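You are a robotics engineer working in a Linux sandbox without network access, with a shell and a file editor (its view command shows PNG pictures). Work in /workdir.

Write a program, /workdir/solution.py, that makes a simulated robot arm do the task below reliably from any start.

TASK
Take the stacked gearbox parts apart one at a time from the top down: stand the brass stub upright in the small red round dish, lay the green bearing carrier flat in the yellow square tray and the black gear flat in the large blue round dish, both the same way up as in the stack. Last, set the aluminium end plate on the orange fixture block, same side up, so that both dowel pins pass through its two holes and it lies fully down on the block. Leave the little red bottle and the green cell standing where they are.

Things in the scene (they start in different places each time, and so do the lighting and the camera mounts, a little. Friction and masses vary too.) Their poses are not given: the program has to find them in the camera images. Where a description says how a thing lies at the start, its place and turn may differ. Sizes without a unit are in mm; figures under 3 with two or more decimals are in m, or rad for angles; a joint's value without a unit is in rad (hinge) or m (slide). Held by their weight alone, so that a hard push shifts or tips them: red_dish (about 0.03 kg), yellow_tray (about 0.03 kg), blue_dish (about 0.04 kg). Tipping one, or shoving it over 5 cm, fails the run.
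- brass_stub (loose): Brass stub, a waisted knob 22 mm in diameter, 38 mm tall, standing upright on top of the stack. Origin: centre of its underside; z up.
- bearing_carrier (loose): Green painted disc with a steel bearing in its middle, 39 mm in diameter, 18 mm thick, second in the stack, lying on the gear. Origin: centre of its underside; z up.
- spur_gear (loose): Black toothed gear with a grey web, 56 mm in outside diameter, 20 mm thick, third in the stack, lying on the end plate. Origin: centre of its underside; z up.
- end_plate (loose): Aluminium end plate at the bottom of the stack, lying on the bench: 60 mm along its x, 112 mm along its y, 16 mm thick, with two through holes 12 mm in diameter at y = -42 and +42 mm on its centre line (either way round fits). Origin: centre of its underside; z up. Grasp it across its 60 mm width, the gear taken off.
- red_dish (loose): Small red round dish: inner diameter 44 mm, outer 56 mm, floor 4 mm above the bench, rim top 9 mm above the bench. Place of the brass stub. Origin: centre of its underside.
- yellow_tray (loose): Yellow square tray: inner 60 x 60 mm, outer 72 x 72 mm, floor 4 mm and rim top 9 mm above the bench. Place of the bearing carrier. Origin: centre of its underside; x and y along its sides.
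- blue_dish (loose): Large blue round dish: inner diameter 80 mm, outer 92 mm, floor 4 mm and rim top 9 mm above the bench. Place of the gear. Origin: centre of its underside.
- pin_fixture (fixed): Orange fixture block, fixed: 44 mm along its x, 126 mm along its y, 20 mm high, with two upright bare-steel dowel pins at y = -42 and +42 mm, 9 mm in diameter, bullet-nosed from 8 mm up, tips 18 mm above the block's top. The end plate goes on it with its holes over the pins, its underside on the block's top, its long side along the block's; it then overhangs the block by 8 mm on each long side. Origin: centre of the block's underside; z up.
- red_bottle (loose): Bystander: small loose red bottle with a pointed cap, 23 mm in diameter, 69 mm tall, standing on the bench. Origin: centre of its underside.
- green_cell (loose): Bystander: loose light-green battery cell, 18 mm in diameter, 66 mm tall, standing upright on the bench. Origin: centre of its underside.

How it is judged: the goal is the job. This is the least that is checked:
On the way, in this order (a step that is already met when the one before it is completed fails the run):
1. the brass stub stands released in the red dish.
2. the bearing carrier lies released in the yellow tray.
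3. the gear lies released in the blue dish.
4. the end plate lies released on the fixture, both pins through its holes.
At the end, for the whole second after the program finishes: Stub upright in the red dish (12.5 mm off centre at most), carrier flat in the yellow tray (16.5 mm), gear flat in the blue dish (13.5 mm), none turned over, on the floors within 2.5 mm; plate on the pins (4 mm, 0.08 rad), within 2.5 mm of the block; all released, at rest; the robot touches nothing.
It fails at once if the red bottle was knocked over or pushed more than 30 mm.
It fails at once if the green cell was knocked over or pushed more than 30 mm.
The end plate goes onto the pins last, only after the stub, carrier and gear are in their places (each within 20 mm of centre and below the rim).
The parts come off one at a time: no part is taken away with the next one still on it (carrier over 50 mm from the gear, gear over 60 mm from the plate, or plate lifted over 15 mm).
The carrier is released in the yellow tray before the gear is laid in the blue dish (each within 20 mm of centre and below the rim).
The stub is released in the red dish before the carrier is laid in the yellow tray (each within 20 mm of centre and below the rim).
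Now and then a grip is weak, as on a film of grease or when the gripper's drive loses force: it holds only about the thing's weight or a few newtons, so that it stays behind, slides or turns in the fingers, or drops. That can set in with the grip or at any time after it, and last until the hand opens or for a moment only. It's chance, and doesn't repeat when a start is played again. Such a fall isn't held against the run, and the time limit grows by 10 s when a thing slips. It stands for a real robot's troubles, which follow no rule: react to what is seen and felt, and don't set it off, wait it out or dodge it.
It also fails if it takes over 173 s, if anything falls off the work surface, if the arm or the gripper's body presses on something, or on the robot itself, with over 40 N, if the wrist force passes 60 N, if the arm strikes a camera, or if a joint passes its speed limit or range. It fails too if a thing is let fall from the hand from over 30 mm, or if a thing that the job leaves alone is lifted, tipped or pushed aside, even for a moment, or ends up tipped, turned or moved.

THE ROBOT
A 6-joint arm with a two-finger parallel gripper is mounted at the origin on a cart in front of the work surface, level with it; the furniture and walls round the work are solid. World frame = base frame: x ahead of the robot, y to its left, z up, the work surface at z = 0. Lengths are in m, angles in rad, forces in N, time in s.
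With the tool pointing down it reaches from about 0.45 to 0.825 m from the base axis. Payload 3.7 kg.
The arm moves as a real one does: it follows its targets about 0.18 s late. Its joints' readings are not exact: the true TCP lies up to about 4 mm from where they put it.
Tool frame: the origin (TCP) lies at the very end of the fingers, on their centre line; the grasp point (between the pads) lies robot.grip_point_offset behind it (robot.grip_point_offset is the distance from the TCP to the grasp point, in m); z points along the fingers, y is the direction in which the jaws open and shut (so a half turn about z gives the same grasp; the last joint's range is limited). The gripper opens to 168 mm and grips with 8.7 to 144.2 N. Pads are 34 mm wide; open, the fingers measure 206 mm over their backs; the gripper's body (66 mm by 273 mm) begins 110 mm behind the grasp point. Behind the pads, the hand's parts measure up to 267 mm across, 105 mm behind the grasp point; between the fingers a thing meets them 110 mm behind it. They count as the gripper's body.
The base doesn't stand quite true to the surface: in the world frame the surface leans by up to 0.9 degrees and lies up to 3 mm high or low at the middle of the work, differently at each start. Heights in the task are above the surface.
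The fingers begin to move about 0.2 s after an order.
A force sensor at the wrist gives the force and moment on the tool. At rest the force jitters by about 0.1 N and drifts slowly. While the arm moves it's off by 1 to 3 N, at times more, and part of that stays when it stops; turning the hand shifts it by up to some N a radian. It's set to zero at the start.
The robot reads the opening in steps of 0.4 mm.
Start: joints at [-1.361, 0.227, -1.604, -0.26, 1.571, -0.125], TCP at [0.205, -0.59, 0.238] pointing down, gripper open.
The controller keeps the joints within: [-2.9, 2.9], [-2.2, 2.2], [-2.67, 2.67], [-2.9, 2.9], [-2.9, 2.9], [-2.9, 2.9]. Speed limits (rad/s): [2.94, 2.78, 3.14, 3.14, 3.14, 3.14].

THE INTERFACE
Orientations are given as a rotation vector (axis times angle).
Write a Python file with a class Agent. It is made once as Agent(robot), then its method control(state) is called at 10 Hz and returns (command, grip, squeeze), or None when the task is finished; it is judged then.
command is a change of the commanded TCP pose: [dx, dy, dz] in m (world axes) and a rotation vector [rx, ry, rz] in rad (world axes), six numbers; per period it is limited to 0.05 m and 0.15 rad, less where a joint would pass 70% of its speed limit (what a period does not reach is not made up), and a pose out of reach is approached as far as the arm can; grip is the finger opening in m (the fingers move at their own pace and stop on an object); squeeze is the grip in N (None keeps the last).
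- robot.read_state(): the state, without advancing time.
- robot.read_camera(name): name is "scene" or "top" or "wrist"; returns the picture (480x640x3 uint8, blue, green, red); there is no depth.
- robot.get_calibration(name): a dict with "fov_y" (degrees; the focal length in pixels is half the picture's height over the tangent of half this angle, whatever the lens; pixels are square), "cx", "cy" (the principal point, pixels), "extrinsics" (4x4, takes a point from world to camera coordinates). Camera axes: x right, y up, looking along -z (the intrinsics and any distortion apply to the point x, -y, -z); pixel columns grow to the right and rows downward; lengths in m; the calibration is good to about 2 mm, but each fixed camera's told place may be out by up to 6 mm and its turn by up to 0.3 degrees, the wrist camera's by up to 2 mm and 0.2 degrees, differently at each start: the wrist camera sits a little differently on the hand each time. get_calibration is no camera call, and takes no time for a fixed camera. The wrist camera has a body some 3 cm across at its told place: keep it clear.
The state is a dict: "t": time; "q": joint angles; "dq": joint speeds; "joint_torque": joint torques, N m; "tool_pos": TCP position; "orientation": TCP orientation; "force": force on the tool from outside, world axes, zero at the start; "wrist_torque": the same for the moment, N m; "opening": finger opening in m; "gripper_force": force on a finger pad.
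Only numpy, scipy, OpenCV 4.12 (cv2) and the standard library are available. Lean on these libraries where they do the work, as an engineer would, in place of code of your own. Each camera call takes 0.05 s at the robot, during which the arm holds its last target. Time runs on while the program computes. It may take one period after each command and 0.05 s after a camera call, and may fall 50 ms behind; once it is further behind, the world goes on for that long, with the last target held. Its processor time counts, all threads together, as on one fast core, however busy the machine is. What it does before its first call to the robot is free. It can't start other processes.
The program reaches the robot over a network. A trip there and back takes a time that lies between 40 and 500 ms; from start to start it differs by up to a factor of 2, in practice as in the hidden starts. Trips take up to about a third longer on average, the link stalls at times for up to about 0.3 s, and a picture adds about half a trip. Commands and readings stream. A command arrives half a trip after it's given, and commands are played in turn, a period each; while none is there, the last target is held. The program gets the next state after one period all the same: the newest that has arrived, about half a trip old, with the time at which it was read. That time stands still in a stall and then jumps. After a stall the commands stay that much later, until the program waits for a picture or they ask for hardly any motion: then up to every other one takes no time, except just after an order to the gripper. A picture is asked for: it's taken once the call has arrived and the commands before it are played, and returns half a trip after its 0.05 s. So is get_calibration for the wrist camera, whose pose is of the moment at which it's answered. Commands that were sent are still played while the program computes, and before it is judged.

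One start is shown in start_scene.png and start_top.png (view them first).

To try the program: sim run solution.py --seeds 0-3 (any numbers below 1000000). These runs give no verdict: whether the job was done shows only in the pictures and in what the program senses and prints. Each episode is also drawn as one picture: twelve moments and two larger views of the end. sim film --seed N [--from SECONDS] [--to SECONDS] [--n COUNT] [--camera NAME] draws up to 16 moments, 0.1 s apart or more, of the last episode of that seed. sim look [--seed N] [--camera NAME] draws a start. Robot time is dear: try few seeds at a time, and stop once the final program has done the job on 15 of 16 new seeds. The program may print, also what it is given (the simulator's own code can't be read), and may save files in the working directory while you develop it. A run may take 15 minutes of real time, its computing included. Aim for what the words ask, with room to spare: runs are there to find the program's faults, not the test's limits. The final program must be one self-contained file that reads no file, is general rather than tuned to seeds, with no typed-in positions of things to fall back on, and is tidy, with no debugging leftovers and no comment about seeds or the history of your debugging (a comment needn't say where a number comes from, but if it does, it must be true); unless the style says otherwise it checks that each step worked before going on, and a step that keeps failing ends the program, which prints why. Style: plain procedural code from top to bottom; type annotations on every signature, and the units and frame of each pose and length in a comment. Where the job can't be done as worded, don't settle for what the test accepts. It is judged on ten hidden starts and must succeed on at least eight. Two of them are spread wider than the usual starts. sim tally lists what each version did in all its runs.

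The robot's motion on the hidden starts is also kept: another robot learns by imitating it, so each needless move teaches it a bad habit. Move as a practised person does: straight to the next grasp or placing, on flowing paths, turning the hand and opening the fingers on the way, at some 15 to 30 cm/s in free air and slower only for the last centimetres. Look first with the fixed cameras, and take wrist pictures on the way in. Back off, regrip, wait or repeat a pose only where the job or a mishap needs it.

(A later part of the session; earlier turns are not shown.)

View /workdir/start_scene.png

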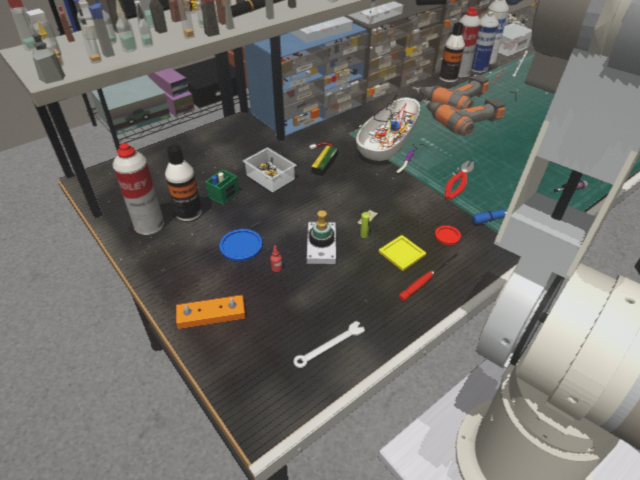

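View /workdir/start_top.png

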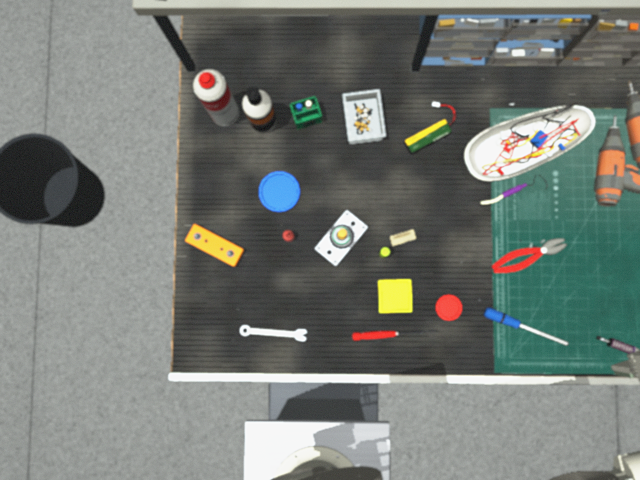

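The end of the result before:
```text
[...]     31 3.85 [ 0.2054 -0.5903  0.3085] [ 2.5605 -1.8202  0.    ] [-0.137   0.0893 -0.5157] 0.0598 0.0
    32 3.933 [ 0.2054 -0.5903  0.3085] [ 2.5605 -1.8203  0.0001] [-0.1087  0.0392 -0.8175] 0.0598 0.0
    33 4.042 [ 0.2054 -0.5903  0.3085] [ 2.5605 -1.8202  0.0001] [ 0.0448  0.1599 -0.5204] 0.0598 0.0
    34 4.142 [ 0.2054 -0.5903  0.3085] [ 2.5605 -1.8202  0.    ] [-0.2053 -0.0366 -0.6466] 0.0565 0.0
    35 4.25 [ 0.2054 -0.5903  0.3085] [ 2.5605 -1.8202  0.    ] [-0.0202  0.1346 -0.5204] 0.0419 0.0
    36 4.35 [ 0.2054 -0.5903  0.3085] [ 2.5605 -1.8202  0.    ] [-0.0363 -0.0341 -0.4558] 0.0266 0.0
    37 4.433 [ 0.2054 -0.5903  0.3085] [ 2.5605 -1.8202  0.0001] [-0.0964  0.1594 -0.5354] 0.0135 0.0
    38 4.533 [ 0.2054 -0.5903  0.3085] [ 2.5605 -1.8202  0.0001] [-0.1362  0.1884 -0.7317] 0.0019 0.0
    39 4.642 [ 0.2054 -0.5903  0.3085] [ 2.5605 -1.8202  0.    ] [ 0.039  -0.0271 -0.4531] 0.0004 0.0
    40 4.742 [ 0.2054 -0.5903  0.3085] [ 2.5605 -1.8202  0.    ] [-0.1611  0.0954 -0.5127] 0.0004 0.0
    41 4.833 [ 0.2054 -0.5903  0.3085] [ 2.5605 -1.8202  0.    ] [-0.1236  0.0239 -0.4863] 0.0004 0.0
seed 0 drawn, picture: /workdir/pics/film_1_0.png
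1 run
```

```bash
cd /workdir; python3 -c "
import pickle,numpy as np
from scipy.spatial.transform import Rotation as R
np.set_printoptions(precision=4,suppress=True)
D=pickle.load(open('d/p0.pkl','rb'))
st=D['st'];T=np.eye(4);T[:3,:3]=R.from_rotvec(st['orientation']).as_matrix();T[:3,3]=st['tool_pos']
print(T)
for c in ['top','scene','wrist']: print(c,np.linalg.inv(D[c][1]['extrinsics']),D[c][1].keys())
print(np.linalg.inv(T)@np.linalg.inv(D['wrist'][1]['extrinsics']))
"
```

View /workdir/pics/film_1_0.png

```text
[[ 0.3286 -0.9445 -0.0004  0.2053]
 [-0.9445 -0.3286  0.0018 -0.5898]
 [-0.0018 -0.0002 -1.      0.2376]
 [ 0.      0.      0.      1.    ]]
top [[ 0.0027  0.9947 -0.1031  0.4119]
 [-1.      0.002  -0.0067 -0.0217]
 [-0.0065  0.1031  0.9947  1.374 ]
 [ 0.      0.      0.      1.    ]] dict_keys(['fov_y', 'cx', 'cy', 'extrinsics'])
scene [[-0.6489  0.5315 -0.5444 -0.0341]
 [-0.7604 -0.4775  0.4402  0.3996]
 [-0.026   0.6996  0.714   0.7826]
 [ 0.      0.      0.      1.    ]] dict_keys(['fov_y', 'cx', 'cy', 'extrinsics'])
wrist [[-0.9446  0.3185  0.0786  0.2146]
 [-0.3281 -0.9166 -0.2285 -0.6724]
 [-0.0007 -0.2417  0.9704  0.457 ]
 [ 0.      0.      0.      1.    ]] dict_keys(['fov_y', 'cx', 'cy', 'extrinsics'])
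[[-0.0005  0.9708  0.2399  0.0807]
 [ 1.      0.0004  0.0006  0.0183]
 [ 0.0005  0.2399 -0.9708 -0.2196]
 [ 0.      0.      0.      1.    ]]
```

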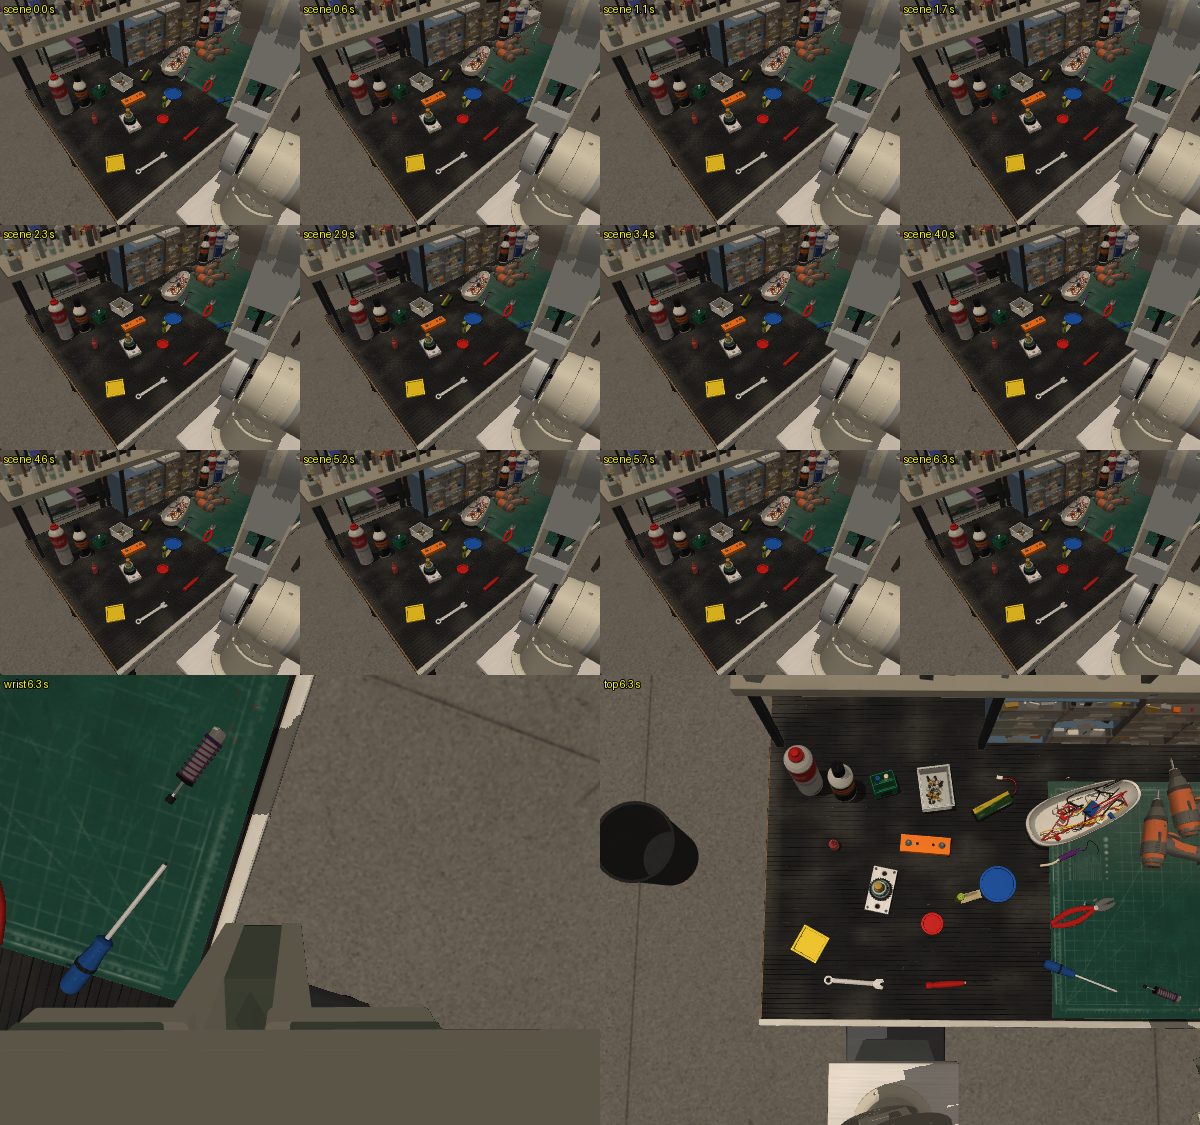

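```bash
cd /workdir; mkdir -p looks; time (for s in $(seq 0 39); do p=$(sim look --seed $s --camera top | sed 's/picture: //'); mv $p looks/top_$s.png; done); python3 -c "
import cv2,numpy as np,pickle
D=pickle.load(open('d/p0.pkl','rb'))
a=cv2.resize(D['top'][0][160:340,180:480],None,fx=4,fy=4,interpolation=cv2.INTER_CUBIC)
b=cv2.resize(D['scene'][0][170:390,150:450],None,fx=4,fy=4,interpolation=cv2.INTER_CUBIC)
cv2.imwrite('m.png',np.vstack([a,b]))
print(np.abs(D['top'][0].astype(int)-cv2.imread('looks/top_0.png')).mean())
I=[cv2.imread(f'looks/top_{i}.png')[60:390,150:520] for i in range(6,36)]
cv2.imwrite('m2.png',np.vstack([np.hstack(I[k:k+6]) for k in range(0,30,6)]))
"
```

View /workdir/m.png

View /workdir/m2.png

```text
2.0806792534722223

real	4m18.177s
user	0m2.863s
sys	0m1.106s
```

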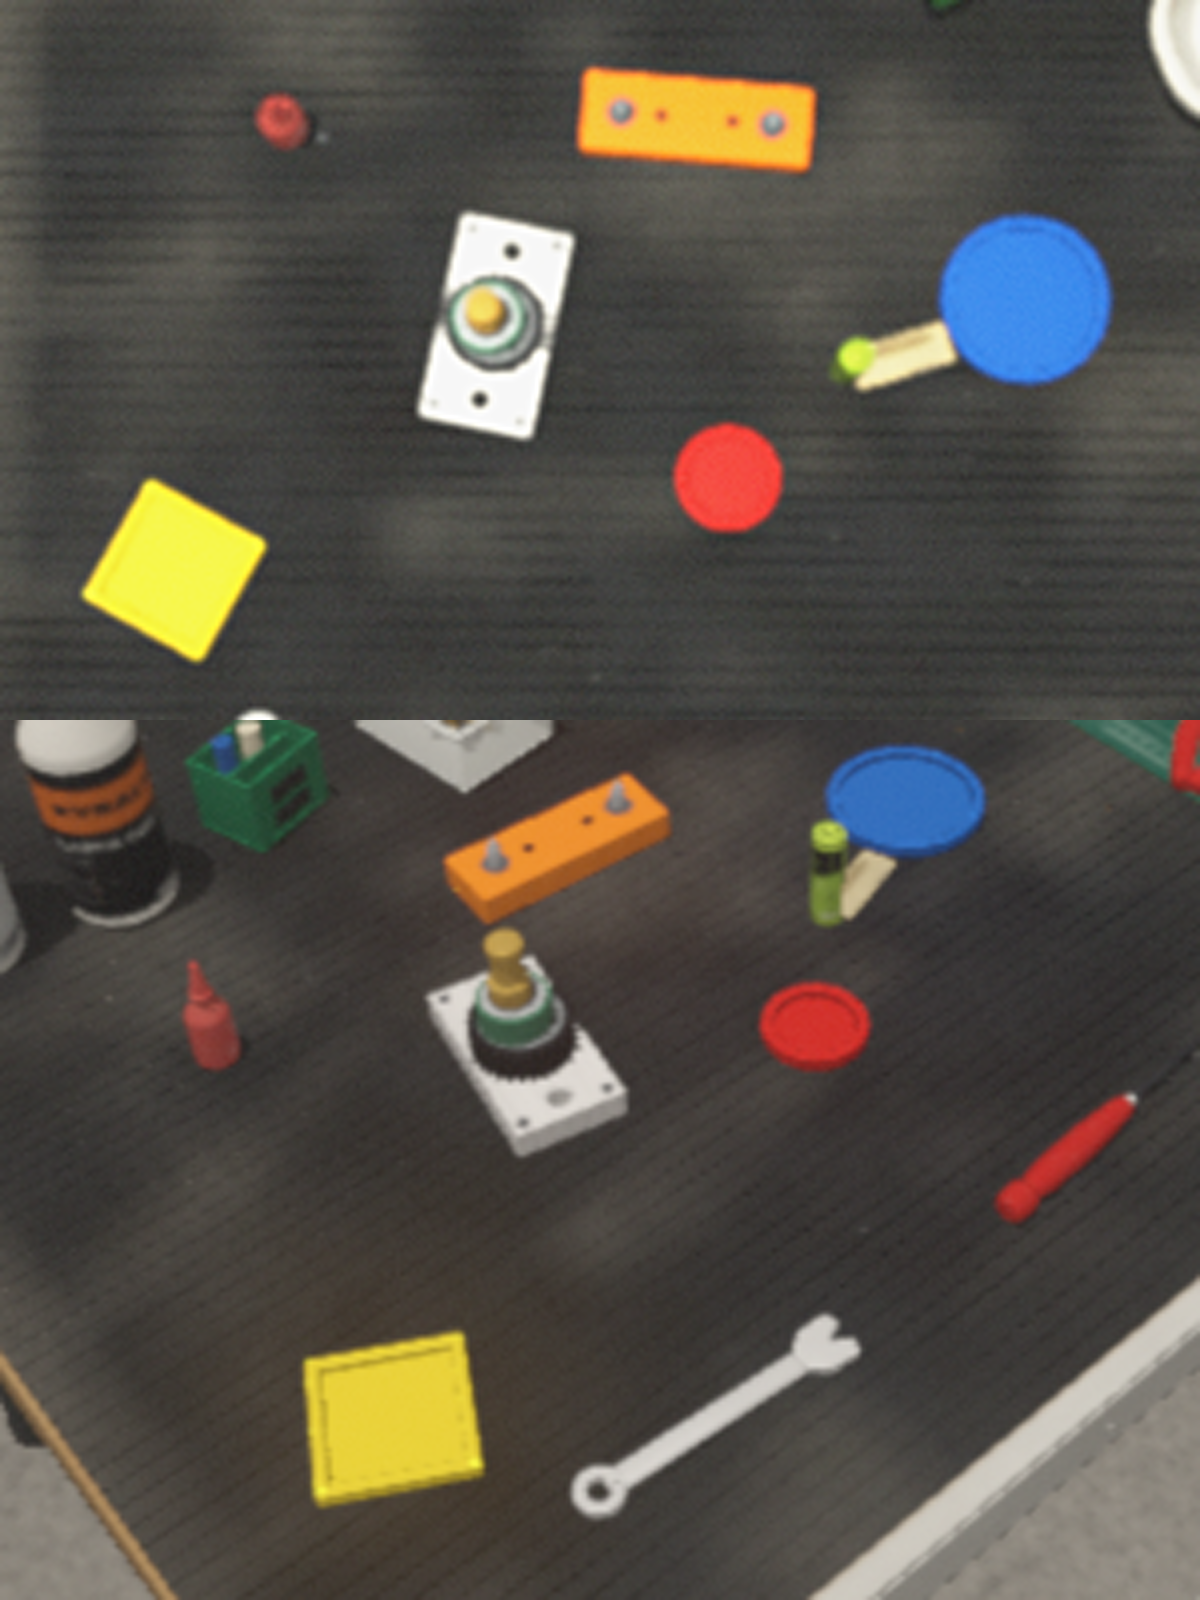

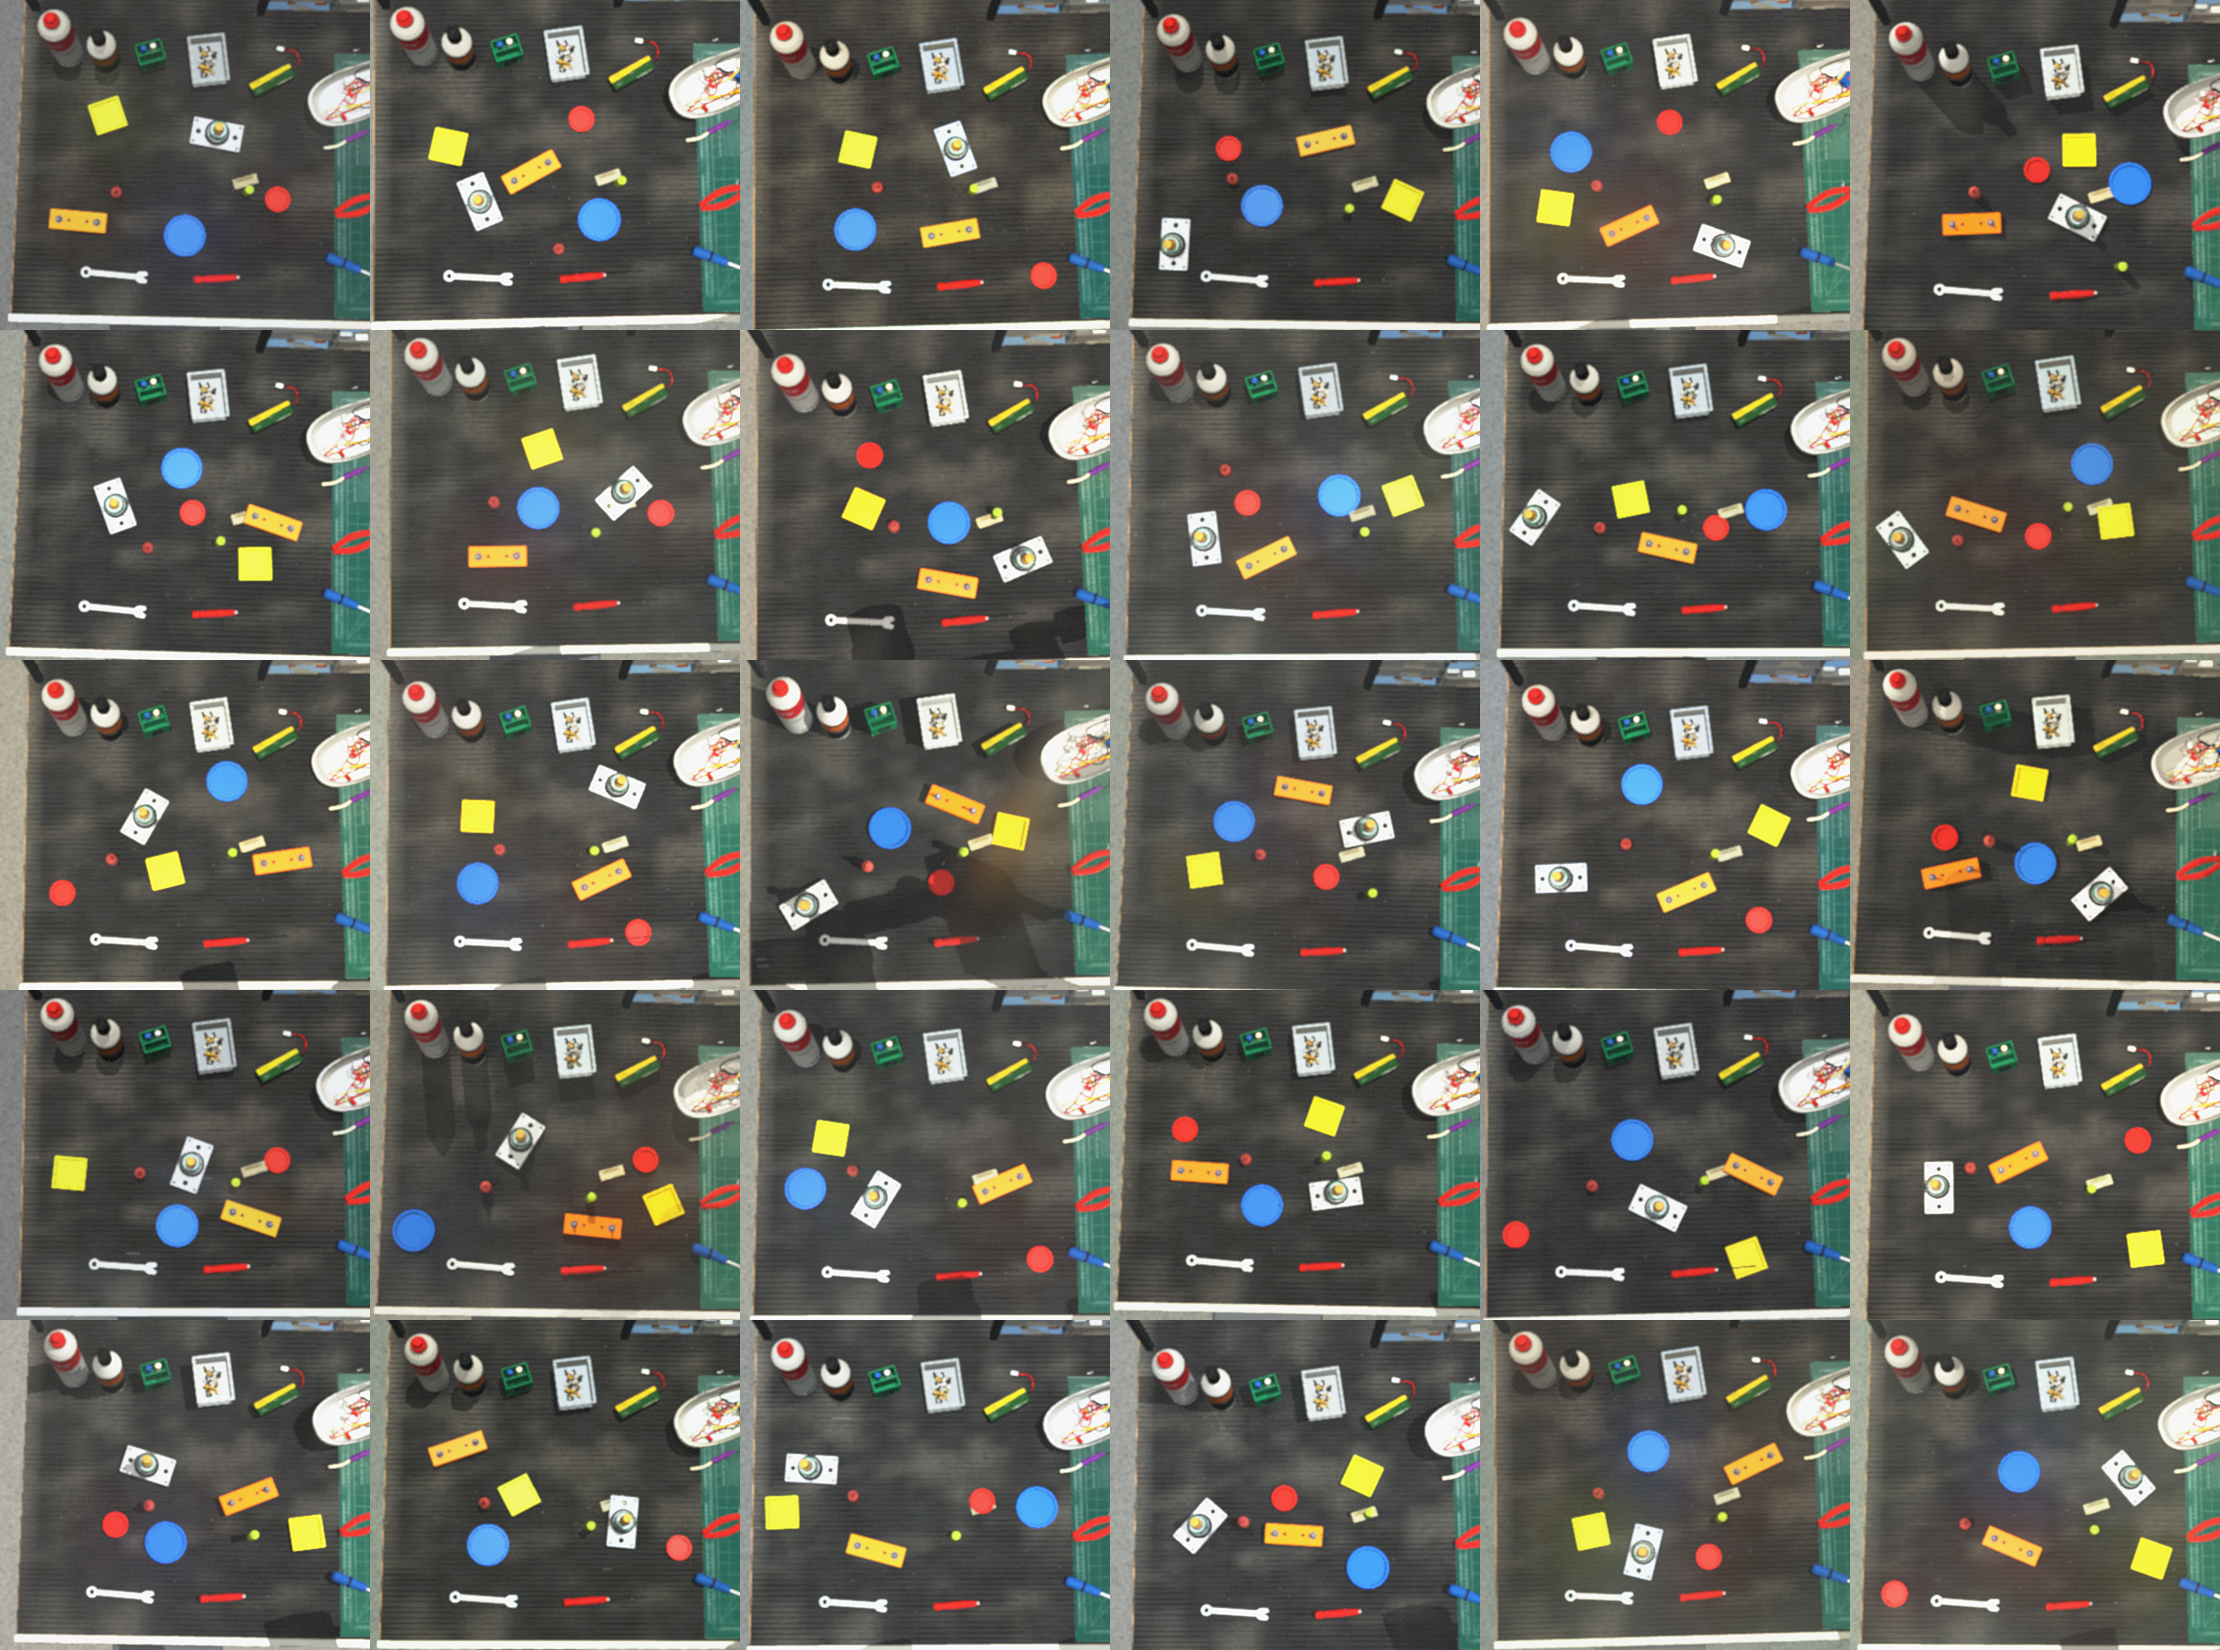

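```bash
cd /workdir; cat > hs.py <<'E'
import cv2,numpy as np
for s in [0,3,8,11,20,22,23,25,33]:
    im=cv2.imread(f'looks/top_{s}.png'); h=cv2.cvtColor(im,cv2.COLOR_BGR2HSV)
    m=((h[...,1]>70)&(h[...,2]>90)).astype(np.uint8); m[:150]=0;m[345:]=0;m[:,:180]=0;m[:,480:]=0
    n,l,st,c=cv2.connectedComponentsWithStats(m)
    print(s)
    for i in range(1,n):
        if st[i,4]>25: print('   ',st[i,4],c[i].round(),np.median(h[l==i],0),np.median(im[l==i],0))
E
python3 hs.py
```

```text
0
    166 [418. 153.] [ 58.  116.  106.5] [ 56.  106.5  72. ]
    1356 [354. 190.] [ 21. 195. 247.] [ 58. 192. 247.]
    150 [250. 190.] [  2. 148. 163.] [ 69.5  76.  163. ]
    1760 [431. 236.] [107. 187. 236.] [236. 140.  62.]
    92 [301. 237.] [ 23. 149. 237.] [ 97.5 209.5 237. ]
    633 [362. 279.] [  2. 188. 246.] [ 63.  72. 246.]
    1306 [223. 302.] [ 30. 179. 247.] [ 71. 247. 247.]
    52 [384. 344.] [  1. 147. 131.] [ 50.  53. 131.]
3
    1213 [380. 196.] [ 30. 158. 247.] [ 91. 247. 247.]
    609 [238. 201.] [  1. 180. 247.] [ 70.  78. 247.]
    141 [272. 194.] [  2. 147. 179.] [ 75.  81. 179.]
    122 [413. 223.] [ 37.  160.5 184.5] [ 75.  184.5 156. ]
    1514 [265. 246.] [103. 139. 246.] [246. 186. 110.]
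    1411 [377. 246.] [ 24. 165. 247.] [ 85. 218. 247.]
    95 [435. 308.] [ 23. 137. 243.] [109. 216. 243.]
    404 [373. 338.] [  1. 196. 227.] [ 53.5  59.  227. ]
8
    117 [403. 153.] [ 56. 121. 115.] [ 55. 114.  74.]
    1212 [267. 209.] [ 30. 170. 247.] [ 80. 247. 245.]
    96 [367. 205.] [ 24.  147.5 239.5] [ 99.5 221.5 239.5]
    132 [287. 247.] [  3. 164. 183.] [ 64.  75. 183.]
    105 [383. 249.] [ 34. 167. 224.] [ 75. 224. 203.]
    1533 [265. 289.] [105. 156. 244.] [244. 171.  93.]
    1321 [359. 292.] [ 26. 176. 246.] [ 74. 225. 246.]
    572 [453. 334.] [  3. 179. 245.] [ 69.  85. 245.]
    213 [372. 342.] [  1. 206. 239.] [ 45.  52. 239.]
11
    314 [417. 155.] [ 33.5 135.  120. ] [ 53. 118. 113.]
    1223 [379. 209.] [ 30. 211. 247.] [ 43. 246. 247.]
    604 [336. 229.] [  1. 200. 238.] [ 51.  59. 238.]
    1692 [427. 244.] [106. 189. 243.] [243. 146.  62.]
    128 [274. 252.] [  2. 151. 148.] [ 62.   67.5 148. ]
    1344 [271. 283.] [ 17. 211. 247.] [ 42. 163. 247.]
    101 [379. 275.] [ 21. 155. 229.] [ 90. 189. 229.]
    113 [421. 326.] [ 37. 168. 195.] [ 64. 195. 167.]
20
    45 [401. 151.] [ 59.  99. 107.] [ 64. 107.  66.]
    46 [474. 174.] [  8.  99. 230.] [138.5 166.  230. ]
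    1325 [365. 204.] [ 21. 199. 247.] [ 54. 193. 247.]
    3868 [421. 234.] [ 19.  92. 116.] [ 71. 101. 115.]
    1503 [299. 228.] [106. 184. 242.] [242. 149.  67.]
    132 [278. 266.] [  2. 145. 190.] [ 79.  87. 190.]
    568 [351. 282.] [  1. 183. 173.] [ 48.  53. 173.]
    100 [214. 304.] [ 23. 148. 240.] [102. 210. 240.]
    56 [477. 315.] [108.  146.  118.5] [118.5  77.   51. ]
    331 [365. 340.] [  1. 175. 159.] [ 54.  59. 159.]
22
    383 [417. 156.] [ 51. 126. 131.] [ 58. 128. 101.]
    1454 [311. 184.] [102. 158. 247.] [247. 186.  92.]
    1215 [438. 225.] [ 30. 180. 247.] [ 71. 247. 247.]
    126 [296. 244.] [  2. 159. 194.] [ 72.5  80.  194. ]
    104 [384. 254.] [ 34.  157.5 223.5] [ 81.  223.5 207.5]
    1305 [356. 292.] [ 28. 163. 247.] [ 88. 236. 247.]
    89 [227. 276.] [ 25. 141. 247.] [108. 229. 247.]
    628 [428. 319.] [  2. 168. 247.] [ 77.  90. 247.]
23
    64 [402. 152.] [ 56. 109. 104.] [ 56.5 104.   69. ]
    1187 [329. 182.] [ 29. 210. 247.] [ 43. 242. 247.]
    84 [473. 178.] [ 11.5 101.  217. ] [129.  161.5 217. ]
    44 [478. 198.] [ 72.5  79.  122. ] [ 99. 122.  82.]
    556 [477. 289.] [ 77. 115. 119.] [ 96. 112.  64.]
    598 [244. 237.] [  1. 205. 237.] [ 45.  54. 237.]
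    419 [384. 242.] [ 25.  92. 220.] [125. 199. 216.]
    127 [288. 240.] [  3. 156. 160.] [ 65.  73. 160.]
    1482 [335. 263.] [106. 182. 238.] [238. 144.  66.]
    1292 [251. 273.] [ 15. 209. 244.] [ 43. 142. 244.]
    102 [403. 293.] [ 21.  158.5 233. ] [ 89.5 187.5 233. ]
    365 [357. 339.] [  1. 201. 188.] [ 41.  45. 188.]
25
    53 [404. 152.] [ 55.  97. 104.] [ 63. 104.  74.]
    27 [475. 178.] [  8.  87. 218.] [144. 163. 218.]
    106 [300. 205.] [ 21. 149. 215.] [ 89.  176.5 215. ]
    606 [425. 229.] [  2. 200. 243.] [ 51.  65. 243.]
    278 [392. 242.] [ 22.  80. 213.] [138.5 191.  213. ]
    126 [265. 256.] [  2.  148.5 155.5] [ 65.   72.  155.5]
    1238 [443. 274.] [ 27. 208. 244.] [ 44. 222. 244.]
    105 [371. 267.] [ 35. 166. 172.] [ 63. 172. 151.]
    1322 [196. 300.] [108. 184. 223.] [223. 127.  61.]
    1306 [372. 296.] [ 15. 208. 246.] [ 44. 147. 246.]
    79 [476. 318.] [109. 150. 140.] [140.  89.  60.]
    389 [361. 339.] [  1. 195. 207.] [ 49.  56. 207.]
33
    363 [419. 156.] [ 58. 128. 130.] [ 61. 128.  93.]
    1209 [402. 215.] [ 30. 185. 247.] [ 68. 247. 247.]
    612 [324. 238.] [  1. 190. 247.] [ 61.  70. 247.]
    131 [406. 253.] [ 33. 116. 220.] [107. 212. 212.]
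    130 [283. 261.] [  2. 147. 188.] [ 80.   84.5 188. ]
    104 [235. 262.] [ 24.  140.  238.5] [110.  212.  238.5]
    1318 [333. 274.] [ 24. 194. 247.] [ 58. 212. 247.]
    1579 [407. 307.] [104. 184. 247.] [247. 164.  69.]
```

```bash
cd /workdir; cat > base.py <<'E'
import numpy as np, cv2
from scipy.spatial.transform import Rotation
from dataclasses import dataclass
@dataclass
class View:
    image: np.ndarray
    K: np.ndarray
    pose: np.ndarray
def make_view(img,cal,pose=None):
    f=240/np.tan(np.radians(cal['fov_y'])/2)
    K=np.array([[f,0,cal['cx']],[0,f,cal['cy']],[0,0,1]])
    if pose is None: pose=np.linalg.inv(cal['extrinsics'])@np.diag([1,-1,-1,1.])
    return View(img,K,pose)
def project(v,P):
    c=(np.asarray(P)-v.pose[:3,3])@v.pose[:3,:3]
    return c[...,:2]/c[...,2:]*v.K[0,0]+v.K[:2,2]
def colour_mask(image,colour):
    h,s,v=cv2.split(cv2.cvtColor(image,cv2.COLOR_BGR2HSV))
    lo,hi,smin,smax,vmin=COL[colour]
    hue=(h>=lo)&(h<=hi) if lo<=hi else (h>=lo)|(h<=hi)
    return (hue&(s>=smin)&(s<=smax)&(v>=vmin)).astype(np.float32)
COL=dict(red=(172,7,105,255,70),blue=(96,116,90,255,80),yellow=(23,33,110,255,110),orange=(9,30,125,255,110),
 white=(0,180,0,55,150),lime=(32,46,95,255,110),brass=(14,29,90,255,100))
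CELL=0.002
XS=np.arange(0.26,0.92,CELL);YS=np.arange(-0.52,0.52,CELL)
def rect_map(v,mask,z):
    X,Y=np.meshgrid(XS,YS,indexing='ij')
    uv=project(v,np.stack([X,Y,np.full_like(X,z)],-1)).astype(np.float32)
    return cv2.remap(mask,uv,None,cv2.INTER_LINEAR)
def find(v,colour,z,size,hole=0):
    m=rect_map(v,colour_mask(v.image,colour),z)
    n=int(np.hypot(*size)/2/CELL if len(size)==2 else size[0]/2/CELL)+6
    X,Y=np.meshgrid(*[np.arange(-n,n+1)*CELL]*2,indexing='ij')
    best=[]
    R=np.hypot(*np.meshgrid(XS,YS,indexing='ij'))
    ok=(R>0.40)&(R<0.84)
    for a in ([0] if len(size)==1 else np.arange(0,np.pi/(2 if size[0]==size[1] else 1),np.pi/24)):
        if len(size)==1: d=np.hypot(X,Y)-size[0]/2
        else: d=np.maximum(abs(X*np.cos(a)+Y*np.sin(a))-size[0]/2,abs(-X*np.sin(a)+Y*np.cos(a))-size[1]/2)
        ins=((d<0)&(np.hypot(X,Y)>=hole))*1.;ring=((d>0.002)&(d<0.010))*1.
        s=cv2.filter2D(m,-1,ins/ins.sum()-ring/ring.sum())*ok
        best.append(s)
    best=np.array(best);k,i,j=np.unravel_index(best.argmax(),best.shape)
    s=best.max(0);sc=s[i,j];s[max(0,i-25):i+25,max(0,j-25):j+25]=0
    i2,j2=np.unravel_index(s.argmax(),s.shape)
    return np.array([XS[i],YS[j],k*np.pi/24]),sc,s.max(),(XS[i2],YS[j2])
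SP=dict(red=('red',.007,(.056,)),blue=('blue',.007,(.092,)),tray=('yellow',.007,(.072,.072)),fix=('orange',.02,(.044,.126)),
 plate=('white',.016,(.06,.112),.033),bottle=('red',.03,(.024,)),cell=('lime',.062,(.018,)))
E
cat > t1.py <<'E'
from base import *
import pickle,time
D=pickle.load(open('d/p0.pkl','rb'))
out=[]
for s in range(40):
    v=make_view(cv2.imread(f'looks/top_{s}.png'),D['top'][1]);t=time.time();L=[];im=v.image.copy()
    for k,a in SP.items():
        p,sc,s2,p2=find(v,*a);L.append(f'{k} {sc:.2f}/{s2:.2f}')
        u=project(v,[p[0],p[1],a[1]]).astype(int);cv2.putText(im,k[:2],tuple(u+[8,-8]),0,.4,(255,0,255),1);cv2.circle(im,tuple(u),2,(255,0,255),-1)
    print(s,*L,round(time.time()-t,2));out.append(im[120:360,150:500])
cv2.imwrite('m2.png',np.vstack([np.hstack(out[k:k+5]) for k in range(0,40,5)]))
E
python3 t1.py
```

View /workdir/m2.png

```text
0 red 0.86/0.43 blue 0.85/0.29 tray 0.86/0.25 fix 0.78/0.41 plate 0.85/0.46 bottle 0.90/0.67 cell 0.95/0.12 1.1
1 red 0.80/0.43 blue 0.85/0.27 tray 0.84/0.19 fix 0.78/0.42 plate 0.86/0.54 bottle 0.92/0.69 cell 0.95/0.07 1.46
2 red 0.90/0.42 blue 0.91/0.27 tray 0.92/0.21 fix 0.89/0.42 plate 0.91/0.68 bottle 0.94/0.68 cell 0.93/0.09 1.36
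3 red 0.89/0.44 blue 0.87/0.29 tray 0.91/0.40 fix 0.84/0.41 plate 0.91/0.63 bottle 0.96/0.69 cell 0.85/0.10 1.37
4 red 0.85/0.44 blue 0.83/0.30 tray 0.83/0.38 fix 0.86/0.43 plate 0.88/0.48 bottle 0.95/0.67 cell 0.86/0.23 1.41
5 red 0.92/0.44 blue 0.94/0.28 tray 0.93/0.41 fix 0.87/0.39 plate 0.90/0.48 bottle 0.96/0.66 cell 0.63/0.11 1.48
6 red 0.93/0.44 blue 0.90/0.28 tray 0.92/0.26 fix 0.86/0.43 plate 0.89/0.50 bottle 0.95/0.67 cell 0.96/0.11 1.51
7 red 0.84/0.44 blue 0.80/0.29 tray 0.80/0.41 fix 0.80/0.41 plate 0.85/0.70 bottle 0.97/0.67 cell 0.91/0.13 1.41
8 red 0.88/0.44 blue 0.90/0.28 tray 0.90/0.42 fix 0.84/0.42 plate 0.89/0.48 bottle 0.93/0.66 cell 0.80/0.19 1.5
9 red 0.89/0.44 blue 0.91/0.28 tray 0.95/0.37 fix 0.87/0.43 plate 0.89/0.40 bottle 0.95/0.66 cell 0.97/0.09 1.45
10 red 0.91/0.43 blue 0.92/0.27 tray 0.90/0.24 fix 0.86/0.41 plate 0.90/0.69 bottle 0.96/0.67 cell 0.87/0.10 1.38
11 red 0.87/0.44 blue 0.84/0.29 tray 0.83/0.25 fix 0.78/0.42 plate 0.86/0.47 bottle 0.94/0.68 cell 0.90/0.10 1.25
12 red 0.91/0.43 blue 0.93/0.28 tray 0.87/0.39 fix 0.82/0.40 plate 0.91/0.47 bottle 0.98/0.69 cell 0.94/0.12 1.46
13 red 0.86/0.42 blue 0.86/0.29 tray 0.86/0.38 fix 0.78/0.42 plate 0.84/0.63 bottle 0.96/0.67 cell 0.97/0.09 1.37
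14 red 0.84/0.43 blue 0.85/0.28 tray 0.94/0.39 fix 0.81/0.42 plate 0.89/0.58 bottle 0.94/0.66 cell 0.86/0.10 1.43
15 red 0.89/0.45 blue 0.85/0.29 tray 0.89/0.43 fix 0.78/0.39 plate 0.91/0.41 bottle 0.92/0.67 cell 0.87/0.13 1.35
16 red 0.91/0.44 blue 0.91/0.28 tray 0.91/0.35 fix 0.85/0.42 plate 0.88/0.50 bottle 0.97/0.66 cell 0.96/0.14 1.39
17 red 0.83/0.44 blue 0.88/0.27 tray 0.90/0.17 fix 0.81/0.42 plate 0.89/0.53 bottle 0.93/0.68 cell 0.97/0.06 1.4
18 red 0.93/0.42 blue 0.94/0.28 tray 0.92/0.39 fix 0.87/0.43 plate 0.94/0.49 bottle 0.95/0.68 cell 0.91/0.10 1.34
19 red 0.91/0.42 blue 0.94/0.27 tray 0.91/0.39 fix 0.84/0.41 plate 0.94/0.47 bottle 0.96/0.69 cell 0.82/0.10 1.35
20 red 0.95/0.41 blue 0.86/0.27 tray 0.97/0.27 fix 0.86/0.42 plate 0.91/0.64 bottle 0.95/0.67 cell 0.88/0.11 1.39
21 red 0.91/0.43 blue 0.94/0.27 tray 0.92/0.26 fix 0.83/0.42 plate 0.87/0.52 bottle 0.97/0.65 cell 0.95/0.12 1.32
22 red 0.90/0.44 blue 0.91/0.28 tray 0.91/0.44 fix 0.87/0.41 plate 0.87/0.54 bottle 0.96/0.67 cell 0.65/0.12 1.33
23 red 0.86/0.42 blue 0.93/0.27 tray 0.94/0.26 fix 0.85/0.42 plate 0.90/0.57 bottle 0.95/0.67 cell 0.90/0.11 1.53
24 red 0.90/0.45 blue 0.86/0.29 tray 0.90/0.41 fix 0.81/0.41 plate 0.91/0.47 bottle 0.96/0.66 cell 0.96/0.12 1.49
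25 red 0.88/0.43 blue 0.91/0.25 tray 0.96/0.25 fix 0.89/0.43 plate 0.91/0.49 bottle 0.96/0.69 cell 0.95/0.12 1.25
26 red 0.88/0.43 blue 0.92/0.28 tray 0.92/0.41 fix 0.84/0.40 plate 0.93/0.52 bottle 0.98/0.66 cell 0.93/0.12 1.25
27 red 0.88/0.44 blue 0.92/0.27 tray 0.92/0.23 fix 0.82/0.42 plate 0.92/0.50 bottle 0.97/0.67 cell 0.96/0.12 1.38
28 red 0.84/0.43 blue 0.84/0.29 tray 0.91/0.24 fix 0.81/0.41 plate 0.88/0.46 bottle 0.95/0.66 cell 0.94/0.10 1.24
29 red 0.85/0.43 blue 0.90/0.28 tray 0.91/0.36 fix 0.81/0.42 plate 0.80/0.58 bottle 0.95/0.69 cell 0.82/0.11 1.29
30 red 0.90/0.43 blue 0.91/0.28 tray 0.94/0.26 fix 0.88/0.41 plate 0.90/0.48 bottle 0.97/0.66 cell 0.88/0.12 1.47
31 red 0.91/0.43 blue 0.87/0.27 tray 0.94/0.37 fix 0.81/0.40 plate 0.89/0.48 bottle 0.94/0.67 cell 0.97/0.21 1.39
32 red 0.94/0.44 blue 0.90/0.29 tray 0.89/0.43 fix 0.87/0.41 plate 0.84/0.46 bottle 0.97/0.67 cell 0.87/0.25 1.46
33 red 0.90/0.44 blue 0.84/0.30 tray 0.91/0.39 fix 0.80/0.41 plate 0.90/0.53 bottle 0.95/0.68 cell 0.85/0.12 1.45
34 red 0.88/0.45 blue 0.84/0.27 tray 0.89/0.18 fix 0.78/0.39 plate 0.91/0.49 bottle 0.98/0.67 cell 0.94/0.12 1.44
35 red 0.89/0.42 blue 0.88/0.26 tray 0.89/0.34 fix 0.86/0.41 plate 0.88/0.46 bottle 0.97/0.67 cell 0.92/0.11 1.4
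36 red 0.88/0.44 blue 0.94/0.29 tray 0.90/0.38 fix 0.87/0.41 plate 0.94/0.50 bottle 0.96/0.68 cell 0.96/0.24 1.37
37 red 0.90/0.44 blue 0.86/0.29 tray 0.90/0.40 fix 0.82/0.40 plate 0.92/0.52 bottle 0.96/0.68 cell 0.93/0.12 1.49
38 red 0.86/0.44 blue 0.84/0.30 tray 0.87/0.40 fix 0.79/0.40 plate 0.85/0.47 bottle 0.96/0.66 cell 0.94/0.12 1.42
39 red 0.88/0.44 blue 0.91/0.29 tray 0.93/0.29 fix 0.85/0.40 plate 0.82/0.71 bottle 0.97/0.66 cell 0.95/0.12 1.46
```

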